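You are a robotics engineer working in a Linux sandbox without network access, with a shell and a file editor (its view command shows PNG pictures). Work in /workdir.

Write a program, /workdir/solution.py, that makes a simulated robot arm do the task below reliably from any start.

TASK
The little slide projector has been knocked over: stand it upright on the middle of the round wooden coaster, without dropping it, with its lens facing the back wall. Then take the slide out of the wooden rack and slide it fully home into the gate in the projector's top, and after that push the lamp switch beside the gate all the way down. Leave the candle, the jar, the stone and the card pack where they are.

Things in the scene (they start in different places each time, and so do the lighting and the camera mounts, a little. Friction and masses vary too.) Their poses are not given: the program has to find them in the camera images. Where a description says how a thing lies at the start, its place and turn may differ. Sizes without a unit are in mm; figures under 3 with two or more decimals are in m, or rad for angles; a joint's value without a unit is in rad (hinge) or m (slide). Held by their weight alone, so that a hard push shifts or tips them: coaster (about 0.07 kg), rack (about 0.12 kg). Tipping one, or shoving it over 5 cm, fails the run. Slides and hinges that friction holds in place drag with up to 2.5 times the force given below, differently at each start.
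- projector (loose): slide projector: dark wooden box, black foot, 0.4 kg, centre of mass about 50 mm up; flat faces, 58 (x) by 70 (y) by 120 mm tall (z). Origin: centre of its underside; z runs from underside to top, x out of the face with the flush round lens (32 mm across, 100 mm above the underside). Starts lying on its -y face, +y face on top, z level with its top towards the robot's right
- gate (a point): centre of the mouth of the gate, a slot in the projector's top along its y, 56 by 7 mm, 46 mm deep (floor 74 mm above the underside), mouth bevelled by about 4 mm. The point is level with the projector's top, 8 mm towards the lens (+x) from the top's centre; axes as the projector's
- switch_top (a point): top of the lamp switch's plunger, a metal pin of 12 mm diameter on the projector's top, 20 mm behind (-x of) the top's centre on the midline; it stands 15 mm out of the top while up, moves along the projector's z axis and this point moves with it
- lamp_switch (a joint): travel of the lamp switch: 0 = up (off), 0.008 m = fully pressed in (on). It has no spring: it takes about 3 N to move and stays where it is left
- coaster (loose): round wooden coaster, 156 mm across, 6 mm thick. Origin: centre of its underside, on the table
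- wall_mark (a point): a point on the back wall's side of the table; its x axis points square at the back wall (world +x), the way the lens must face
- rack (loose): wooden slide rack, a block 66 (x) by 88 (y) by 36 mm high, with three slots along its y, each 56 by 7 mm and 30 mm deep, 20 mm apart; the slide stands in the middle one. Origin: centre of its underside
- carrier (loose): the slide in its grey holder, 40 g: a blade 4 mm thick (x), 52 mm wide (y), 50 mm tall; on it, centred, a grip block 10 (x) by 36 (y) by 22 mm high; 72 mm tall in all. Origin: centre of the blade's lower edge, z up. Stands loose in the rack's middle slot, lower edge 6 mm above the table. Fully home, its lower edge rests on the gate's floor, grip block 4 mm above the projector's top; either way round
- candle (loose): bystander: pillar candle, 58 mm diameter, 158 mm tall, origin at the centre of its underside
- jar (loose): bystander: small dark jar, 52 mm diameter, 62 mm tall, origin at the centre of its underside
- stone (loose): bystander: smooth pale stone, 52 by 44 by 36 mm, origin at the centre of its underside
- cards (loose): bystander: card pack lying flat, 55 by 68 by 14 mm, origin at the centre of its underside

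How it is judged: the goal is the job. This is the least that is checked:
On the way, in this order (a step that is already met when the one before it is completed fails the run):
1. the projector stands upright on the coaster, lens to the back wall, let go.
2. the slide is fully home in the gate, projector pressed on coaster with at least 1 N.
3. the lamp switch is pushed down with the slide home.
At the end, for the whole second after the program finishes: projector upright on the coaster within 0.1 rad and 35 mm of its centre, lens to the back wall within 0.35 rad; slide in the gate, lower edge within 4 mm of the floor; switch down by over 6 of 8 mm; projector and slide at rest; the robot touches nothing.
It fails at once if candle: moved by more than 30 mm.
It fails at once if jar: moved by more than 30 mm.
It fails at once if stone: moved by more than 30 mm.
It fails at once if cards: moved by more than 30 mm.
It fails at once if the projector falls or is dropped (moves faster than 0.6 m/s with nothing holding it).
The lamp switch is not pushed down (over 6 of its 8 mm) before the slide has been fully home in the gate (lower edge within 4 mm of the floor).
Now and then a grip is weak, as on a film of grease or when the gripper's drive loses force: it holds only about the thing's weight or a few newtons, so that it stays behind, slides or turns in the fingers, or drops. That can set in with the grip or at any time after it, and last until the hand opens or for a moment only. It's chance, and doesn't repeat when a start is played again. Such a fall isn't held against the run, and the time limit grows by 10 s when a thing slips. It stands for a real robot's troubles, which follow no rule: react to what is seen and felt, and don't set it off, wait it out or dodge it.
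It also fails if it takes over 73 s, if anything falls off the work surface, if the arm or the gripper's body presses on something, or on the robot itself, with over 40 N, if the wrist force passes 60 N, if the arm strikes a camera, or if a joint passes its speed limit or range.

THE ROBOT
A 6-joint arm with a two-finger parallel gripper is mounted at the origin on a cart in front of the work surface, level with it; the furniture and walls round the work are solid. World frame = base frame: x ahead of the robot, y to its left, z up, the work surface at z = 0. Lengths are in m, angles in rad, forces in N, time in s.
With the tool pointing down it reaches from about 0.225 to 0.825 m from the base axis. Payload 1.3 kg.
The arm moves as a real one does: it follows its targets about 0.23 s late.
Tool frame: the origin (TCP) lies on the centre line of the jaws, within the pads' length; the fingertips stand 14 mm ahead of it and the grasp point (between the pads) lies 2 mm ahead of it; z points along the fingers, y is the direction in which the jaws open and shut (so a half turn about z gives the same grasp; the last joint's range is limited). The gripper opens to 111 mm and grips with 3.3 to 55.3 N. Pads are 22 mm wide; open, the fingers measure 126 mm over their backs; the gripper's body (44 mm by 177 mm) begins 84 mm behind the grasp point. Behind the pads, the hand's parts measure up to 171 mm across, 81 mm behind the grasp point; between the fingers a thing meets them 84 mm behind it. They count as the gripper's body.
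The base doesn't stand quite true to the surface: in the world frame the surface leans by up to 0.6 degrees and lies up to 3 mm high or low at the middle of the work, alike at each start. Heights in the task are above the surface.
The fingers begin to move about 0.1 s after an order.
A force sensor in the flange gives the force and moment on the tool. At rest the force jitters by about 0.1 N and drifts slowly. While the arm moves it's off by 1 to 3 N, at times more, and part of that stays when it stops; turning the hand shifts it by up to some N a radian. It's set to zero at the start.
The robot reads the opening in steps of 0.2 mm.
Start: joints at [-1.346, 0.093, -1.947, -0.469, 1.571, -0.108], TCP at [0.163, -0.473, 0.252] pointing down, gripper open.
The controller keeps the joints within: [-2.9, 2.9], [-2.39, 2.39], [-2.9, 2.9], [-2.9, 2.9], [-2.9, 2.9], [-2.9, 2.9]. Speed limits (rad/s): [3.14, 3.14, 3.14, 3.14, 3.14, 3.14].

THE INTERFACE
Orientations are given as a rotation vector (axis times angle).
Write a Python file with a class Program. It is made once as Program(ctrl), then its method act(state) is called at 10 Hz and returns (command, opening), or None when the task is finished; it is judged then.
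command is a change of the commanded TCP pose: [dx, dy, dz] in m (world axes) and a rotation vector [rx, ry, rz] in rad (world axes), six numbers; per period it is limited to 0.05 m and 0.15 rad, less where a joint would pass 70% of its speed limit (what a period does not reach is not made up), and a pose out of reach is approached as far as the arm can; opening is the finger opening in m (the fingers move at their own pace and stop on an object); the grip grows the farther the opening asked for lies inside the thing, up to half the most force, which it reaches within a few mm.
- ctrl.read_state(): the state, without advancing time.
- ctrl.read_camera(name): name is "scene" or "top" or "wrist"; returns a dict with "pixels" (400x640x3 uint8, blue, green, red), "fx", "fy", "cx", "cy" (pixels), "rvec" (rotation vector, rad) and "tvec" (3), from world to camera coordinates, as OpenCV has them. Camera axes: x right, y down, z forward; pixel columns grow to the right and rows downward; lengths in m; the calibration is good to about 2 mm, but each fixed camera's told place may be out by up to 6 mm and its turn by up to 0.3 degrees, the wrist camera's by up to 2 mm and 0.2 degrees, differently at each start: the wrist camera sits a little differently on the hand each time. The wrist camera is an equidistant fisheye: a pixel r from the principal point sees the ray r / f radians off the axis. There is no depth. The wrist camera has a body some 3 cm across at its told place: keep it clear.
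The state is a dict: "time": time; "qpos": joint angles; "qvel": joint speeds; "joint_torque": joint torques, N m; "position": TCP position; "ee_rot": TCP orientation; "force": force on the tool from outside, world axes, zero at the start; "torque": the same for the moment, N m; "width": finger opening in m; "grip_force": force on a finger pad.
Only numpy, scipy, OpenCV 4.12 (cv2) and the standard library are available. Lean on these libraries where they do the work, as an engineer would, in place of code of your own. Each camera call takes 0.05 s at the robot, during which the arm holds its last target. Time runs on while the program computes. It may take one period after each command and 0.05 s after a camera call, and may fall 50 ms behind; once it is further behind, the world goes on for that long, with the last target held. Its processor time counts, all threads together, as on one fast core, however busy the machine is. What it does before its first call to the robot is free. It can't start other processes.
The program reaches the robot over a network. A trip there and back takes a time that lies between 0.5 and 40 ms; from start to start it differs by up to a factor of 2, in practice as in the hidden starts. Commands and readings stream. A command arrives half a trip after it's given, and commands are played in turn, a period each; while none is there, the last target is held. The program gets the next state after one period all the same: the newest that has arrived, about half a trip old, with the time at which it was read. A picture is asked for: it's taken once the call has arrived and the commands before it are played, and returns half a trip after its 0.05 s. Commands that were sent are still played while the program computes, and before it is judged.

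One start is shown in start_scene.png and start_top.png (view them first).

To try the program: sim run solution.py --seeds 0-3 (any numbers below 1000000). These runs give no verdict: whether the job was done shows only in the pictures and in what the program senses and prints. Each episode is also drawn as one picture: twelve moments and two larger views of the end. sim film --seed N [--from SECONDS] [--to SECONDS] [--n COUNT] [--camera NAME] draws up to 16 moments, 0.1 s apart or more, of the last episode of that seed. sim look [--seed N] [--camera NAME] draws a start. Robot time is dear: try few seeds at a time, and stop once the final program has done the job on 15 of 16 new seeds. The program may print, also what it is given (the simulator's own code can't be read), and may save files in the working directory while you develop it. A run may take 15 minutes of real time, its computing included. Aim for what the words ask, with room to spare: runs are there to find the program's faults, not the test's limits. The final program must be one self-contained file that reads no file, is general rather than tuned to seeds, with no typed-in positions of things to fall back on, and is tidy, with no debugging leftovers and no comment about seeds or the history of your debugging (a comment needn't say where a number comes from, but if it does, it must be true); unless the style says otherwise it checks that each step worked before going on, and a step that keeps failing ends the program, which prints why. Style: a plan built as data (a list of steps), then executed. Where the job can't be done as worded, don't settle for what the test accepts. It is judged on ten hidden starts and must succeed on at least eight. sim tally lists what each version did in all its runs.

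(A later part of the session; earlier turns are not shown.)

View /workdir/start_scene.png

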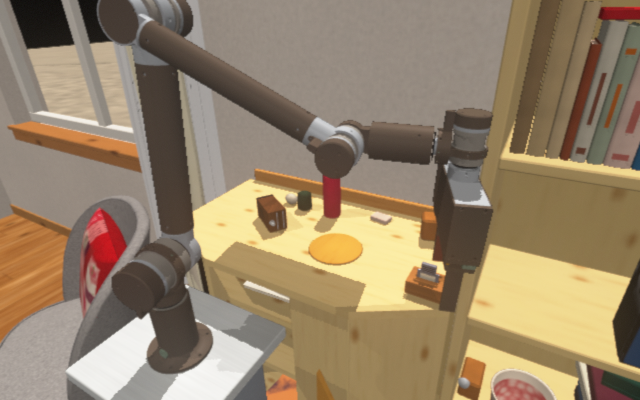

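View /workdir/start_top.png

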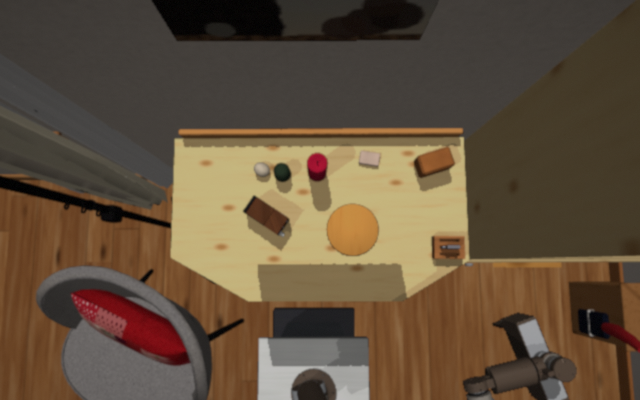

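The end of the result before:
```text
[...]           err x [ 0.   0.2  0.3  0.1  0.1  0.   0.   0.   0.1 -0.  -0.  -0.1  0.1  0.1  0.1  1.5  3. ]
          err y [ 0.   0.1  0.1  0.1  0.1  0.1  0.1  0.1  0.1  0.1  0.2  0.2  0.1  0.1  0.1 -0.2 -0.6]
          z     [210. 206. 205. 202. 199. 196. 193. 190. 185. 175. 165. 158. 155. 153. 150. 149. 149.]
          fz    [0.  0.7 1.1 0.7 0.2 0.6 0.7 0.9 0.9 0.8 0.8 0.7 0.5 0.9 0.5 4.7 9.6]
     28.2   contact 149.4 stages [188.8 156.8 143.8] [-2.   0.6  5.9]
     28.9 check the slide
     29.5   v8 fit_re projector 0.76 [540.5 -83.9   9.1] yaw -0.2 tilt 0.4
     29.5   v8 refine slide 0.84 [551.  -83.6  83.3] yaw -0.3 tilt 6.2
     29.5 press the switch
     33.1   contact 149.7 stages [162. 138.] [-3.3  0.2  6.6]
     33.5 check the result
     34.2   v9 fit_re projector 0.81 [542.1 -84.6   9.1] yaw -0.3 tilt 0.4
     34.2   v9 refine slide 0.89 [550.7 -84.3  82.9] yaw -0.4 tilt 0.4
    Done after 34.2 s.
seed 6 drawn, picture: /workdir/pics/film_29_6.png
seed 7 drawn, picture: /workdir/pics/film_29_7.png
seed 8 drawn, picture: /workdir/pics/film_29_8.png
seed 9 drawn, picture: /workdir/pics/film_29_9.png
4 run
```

```bash
cd /workdir; cat > dev/inj_slide.py <<'E'

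_act=Program.act;_I={'t':None}
_ins=Job.travel
def _trav(j,*a):
    if j.holding=='slide' and _I['t'] is None:_I['t']=j.arm.state['time']+DELAY
    yield from _ins(j,*a)
Job.travel=_trav
def _act2(s,st):
    r=_act(s,st)
    if r and _I['t'] and 0<=st['time']-_I['t']<.35:return r[0],.02
    return r
Program.act=_act2
E
cat > dev/runi.sh <<'E'
cd /workdir; (cat solution.py dev/hooks.py; echo "$3"; cat dev/$2.py) > dev/dbgi.py; sim run dev/dbgi.py --seeds $1 | grep -v -e 'err [xy]' -e '  z   ' -e ' fz  ' | tee -a dev/inj.log | awk '/^seed/{p=0;print} /peaks|ID/{print} /slipped|check the projector/{p=1} p'
E
bash dev/runi.sh 7-8 inj_slide DELAY=0.3; bash dev/runi.sh 6 inj_slide DELAY=1.1
```

```text
seed 7: ran (78.59 s, 1.43 s of it while the program computed)
  peaks (forces smoothed over 0.04 s; joint_speed as a share of its limit): {'wrist_N': 55.52, 'joint_speed': 0.52}
    ID b6eec
    7.8 s, take the projector: it slipped out of the fingers
      8.9 find the projector
     10.8   v2 search projector 0.83 [586.1 174.3  36.7] yaw -25.2 tilt 89.8
     12.3   v3 fit_an projector 0.79 [588.8 174.4  36.7] yaw -25.5 tilt 89.8
     12.3 take the projector
     15.9   GRIP FORCE 17.62475173920393 0.058011
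    16.8 s, take the projector: it slipped out of the fingers
     17.9 find the projector
     19.8   v4 search projector 0.85 [587.  173.2  36.7] yaw -24.7 tilt 89.8
     21.1   v5 fit_an projector 0.78 [589.5 173.2  36.7] yaw -24.9 tilt 89.7
     21.1 take the projector
     25.9   v6 hand projector 0.86 [1.2 1.  1. ] [ 0.4  0.  -0.1]
     25.9 stand the projector
     28.0   v7 hand projector 0.84 [-0.2  1.4 -0.5] [ 0.4  0.  -0.1]
     29.6   contact 92.7 stages [98.9 81.9] [-1.9  1.   6.1]
     30.8 check the projector
     31.9   v8 fit_an projector 0.88 [573.5 -97.2   9.3] yaw -0.8 tilt 0.4
     31.9   v8 fit_re coaster 0.94 [573.  -99.4   3.3] yaw -5.7 tilt 0.4
     31.9 find the slide
     33.3   v9 fit_re rack 0.97 [ 547.7 -263.4    4.2] yaw 168.4 tilt 0.4
     33.3   v9 refine slide 0.98 [ 547.5 -263.6   10. ] yaw 168.4 tilt 0.3
     33.3 take the slide
     36.3   v10 hand slide 0.98 [-0.9 -0.3 -0.5] [ 0.2  0.1 -0. ]
     36.7 insert the slide
     37.1   GRIP FORCE 0.0 0.016653
    37.7 s, insert the slide: it slipped out of the fingers
     37.7 find the slide
     38.5   v11 search slide 0.70 [ 498.7 -251.3    9. ] yaw -76.3 tilt 90.1
     38.5   v11 search slide 0.34 [622.9 -68.7  14.3] yaw 113.8 tilt 90.1
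     38.5   v11 search slide 0.19 [ 551.1 -328.3   45.6] yaw 105.4 tilt 90.1
     38.5   v11 search slide 0.25 [ 543.2 -161.1  134.6] yaw -60.5 tilt 90.3
     40.2   v12 fit_an slide 0.71 [ 499.7 -252.7    9. ] yaw 102.4 tilt 90.1
     40.2 take the slide
     44.6   contact 17.7 stages [27.8 11.8] [-6.6  2.7 11.3]
     46.3   v13 hand slide 0.93 [-3.3  1.5 -1.5] [ 0.3  0.6 -0. ]
     46.6 lay the slide down where it can be reached
     50.2   contact 17.8 stages [26.8 14.8] [-6.6  4.8 12.9]
    51.0 s, lay the slide down where it can be reached: the hand bumped into something
     52.5 find the slide
     54.5   v14 fit_an slide 0.93 [ 430.3 -326.2    6.3] yaw 114.0 tilt 90.5
     54.5 take the slide
     58.4   contact 20.6 stages [28.4 12.4] [-1.1  0.9  4.3]
     60.1   v15 hand slide 0.91 [-1.4 -1.6 -3.2] [-0.   4.5 -0. ]
     60.5 insert the slide
     63.0   v16 hand slide 0.94 [ 0.8 -0.  -0.1] [-0.  -0.3 -0. ]
     63.0   v16 fit_re projector 0.73 [573.3 -96.5   9.3] yaw -0.1 tilt 0.4
     67.0   contact 152.0 stages [193.3 161.3 148.3] [-1.5  0.3  4.8]
     67.7 check the slide
     69.0   v17 fit_re projector 0.83 [572.9 -97.8   9.3] yaw -0.6 tilt 0.4
     69.0   v17 refine slide 0.69 [581.1 -96.7  83.4] yaw -0.5 tilt 3.5
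     69.0 push the slide home
     72.7   contact 169.1 stages [179.3 159.3] [-2.4  0.4  7.5]
     73.0 press the switch
     76.1   contact 149.9 stages [162.2 138.2] [-3.2  0.4  6.2]
     76.5 check the result
     77.2   v18 fit_re projector 0.88 [574.3 -97.5   9.3] yaw -0.6 tilt 0.4
     77.2   v18 refine slide 0.97 [583.2 -96.2  83.3] yaw -0.4 tilt 3.2
    Done after 77.2 s.
seed 8: ran (53.87 s, 3.34 s of it while the program computed)
  peaks (forces smoothed over 0.04 s; joint_speed as a share of its limit): {'wrist_N': 15.88, 'joint_speed': 0.4}
    ID 1eef3
     12.6 check the projector
     13.9   v4 fit_an projector 0.88 [446.2  21.3   8.2] yaw -0.4 tilt 0.4
     13.9   v4 fit_re coaster 0.91 [449.3  18.1   2.3] yaw 1.3 tilt 0.4
     13.9 find the slide
     15.5   v5 fit_re rack 0.98 [ 474.4 -265.     4. ] yaw 170.9 tilt 0.4
     15.5   v5 refine slide 0.98 [ 474.7 -265.     9.9] yaw 171.1 tilt 0.6
     15.5 take the slide
     18.5   v6 hand slide 0.88 [-1.  -0.8 -0.6] [ 0.1  0.1 -0.1]
     18.9 insert the slide
     19.3   GRIP FORCE 0.0 0.016653
    19.9 s, insert the slide: it slipped out of the fingers
     19.9 find the slide
     20.6   v7 search slide 0.84 [ 561.1 -192.7    8.8] yaw 117.4 tilt 89.7
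     20.6   v7 search slide 0.31 [442.9  89.   12.9] yaw 112.6 tilt 90.1
     20.6   v7 search slide 0.13 [ 485.4 -229.6   45.1] yaw 79.1 tilt 90.0
     20.6   v7 search slide 0.32 [434.   86.3 132.9] yaw 128.6 tilt 89.8
     22.5   v8 fit_an slide 0.90 [ 562.9 -192.3    8.8] yaw -63.7 tilt 89.7
     22.5 take the slide
     26.4   contact 20.8 stages [31.7 15.7] [-2.8  2.2  5.1]
    27.1 s, take the slide: the fingers closed to 51 mm, not on the slide
     28.5 find the slide
     29.7   v9 search slide 0.88 [ 561.6 -191.9    8.8] yaw -63.1 tilt 89.7
     29.7   v9 search slide 0.46 [477.1  14.5  13.4] yaw -83.6 tilt 90.1
     29.7   v9 search slide 0.06 [ 497.7 -261.2   45.1] yaw 126.5 tilt 90.3
     29.7   v9 search slide 0.20 [502.6  -1.8 133.5] yaw 119.4 tilt 90.2
     31.7   v10 fit_an slide 0.89 [ 562.4 -192.3    8.8] yaw -63.3 tilt 89.7
     31.7 take the slide
     35.2   contact 20.8 stages [31.7 15.7] [-3.7  2.   4.7]
    35.9 s, take the slide: the fingers closed to 50 mm, not on the slide
     37.3 find the slide
     38.4   v11 search slide 0.88 [ 562.5 -191.7    8.8] yaw 102.5 tilt 89.7
     38.4   v11 search slide 0.57 [477.   15.2  13.4] yaw 97.1 tilt 90.1
     38.4   v11 search slide 0.07 [ 529.9 -240.6   45. ] yaw 106.6 tilt 90.3
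     38.4   v11 search slide 0.14 [464.3 -42.7 133.7] yaw 108.4 tilt 90.3
     40.1   v12 fit_an slide 0.90 [ 563.2 -192.2    8.8] yaw 102.4 tilt 89.7
     40.1 take the slide
     43.4   contact 21.1 stages [31.8 15.8] [-3.5  2.   4.6]
    44.1 s, take the slide: the fingers closed to 50 mm, not on the slide
     45.5 find the slide
     46.6   v13 search slide 0.88 [ 562.8 -191.7    8.8] yaw -76.5 tilt 89.7
     46.6   v13 search slide 0.44 [450.4 -10.2  13.5] yaw 111.9 tilt 90.3
     46.6   v13 search slide 0.08 [ 528.  -231.3   45. ] yaw -67.3 tilt 90.3
     46.6   v13 search slide 0.18 [478.4 -48.3 133.7] yaw -63.2 tilt 90.4
     48.6   v14 fit_an slide 0.90 [ 563.5 -192.2    8.8] yaw 103.1 tilt 89.7
     48.6 take the slide
     51.9   contact 21.1 stages [31.8 15.8] [-4.7  2.6  5.6]
    52.5 s, take the slide: the fingers closed to 50 mm, not on the slide
    Giving up: 'take the slide' failed 4 times.
seed 7 drawn, picture: /workdir/pics/film_31_7.png
seed 8 drawn, picture: /workdir/pics/film_31_8.png
seed 6: ran (27.02 s, 1.32 s of it while the program computed)
  peaks (forces smoothed over 0.04 s; joint_speed as a share of its limit): {'wrist_N': 4.42, 'joint_speed': 0.44}
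    ID aa8f8
     12.6 check the projector
     13.8   v4 fit_an projector 0.87 [615.8  34.5   8.6] yaw 0.2 tilt 0.4
     13.8   v4 fit_re coaster 0.93 [612.7  32.3   2.8] yaw -1.6 tilt 0.4
     13.8 find the slide
     15.7   v5 fit_re rack 0.98 [ 388.6 -375.8    4.5] yaw 148.1 tilt 0.4
     15.7   v5 refine slide 0.99 [ 388.3 -375.6   10.4] yaw 148.1 tilt 0.2
     15.7 take the slide
     18.9   v6 hand slide 0.91 [ 0.2 -1.  -0.4] [ 0.4  0.1 -0. ]
     19.2 insert the slide
     20.5   GRIP FORCE 0.0 0.016653
    21.0 s, insert the slide: it slipped out of the fingers
     21.0 find the slide
     21.8   v7 search slide 0.94 [556.5 -91.4   8.2] yaw 108.6 tilt 90.3
     21.8   v7 search slide 0.49 [617.2  86.2  13.5] yaw -53.0 tilt 89.7
     21.8   v7 search slide 0.00 [ 403.7 -355.6   45.4] yaw -66.6 tilt 89.9
     21.8   v7 search slide 0.19 [580.2  45.2 133.5] yaw -66.0 tilt 90.0
     23.7   v8 fit_an slide 0.95 [557.2 -91.2   8.2] yaw 108.6 tilt 90.3
     23.7 take the slide
    23.7 s, take the slide: there is no room to grasp the slide
     23.7 find the slide
     24.2   v9 fit_an slide 0.95 [557.2 -91.2   8.2] yaw 108.7 tilt 90.3
     24.2 take the slide
    24.2 s, take the slide: there is no room to grasp the slide
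     24.2 find the slide
     24.7   v10 fit_an slide 0.95 [557.2 -91.2   8.2] yaw 108.8 tilt 90.3
     24.7 take the slide
    24.7 s, take the slide: there is no room to grasp the slide
     24.7 find the slide
     25.6   v11 fit_an slide 0.95 [557.3 -91.1   8.2] yaw -71.2 tilt 90.3
     25.6 take the slide
    25.6 s, take the slide: there is no room to grasp the slide
    Giving up: 'take the slide' failed 4 times.
seed 6 drawn, picture: /workdir/pics/film_32_6.png
```

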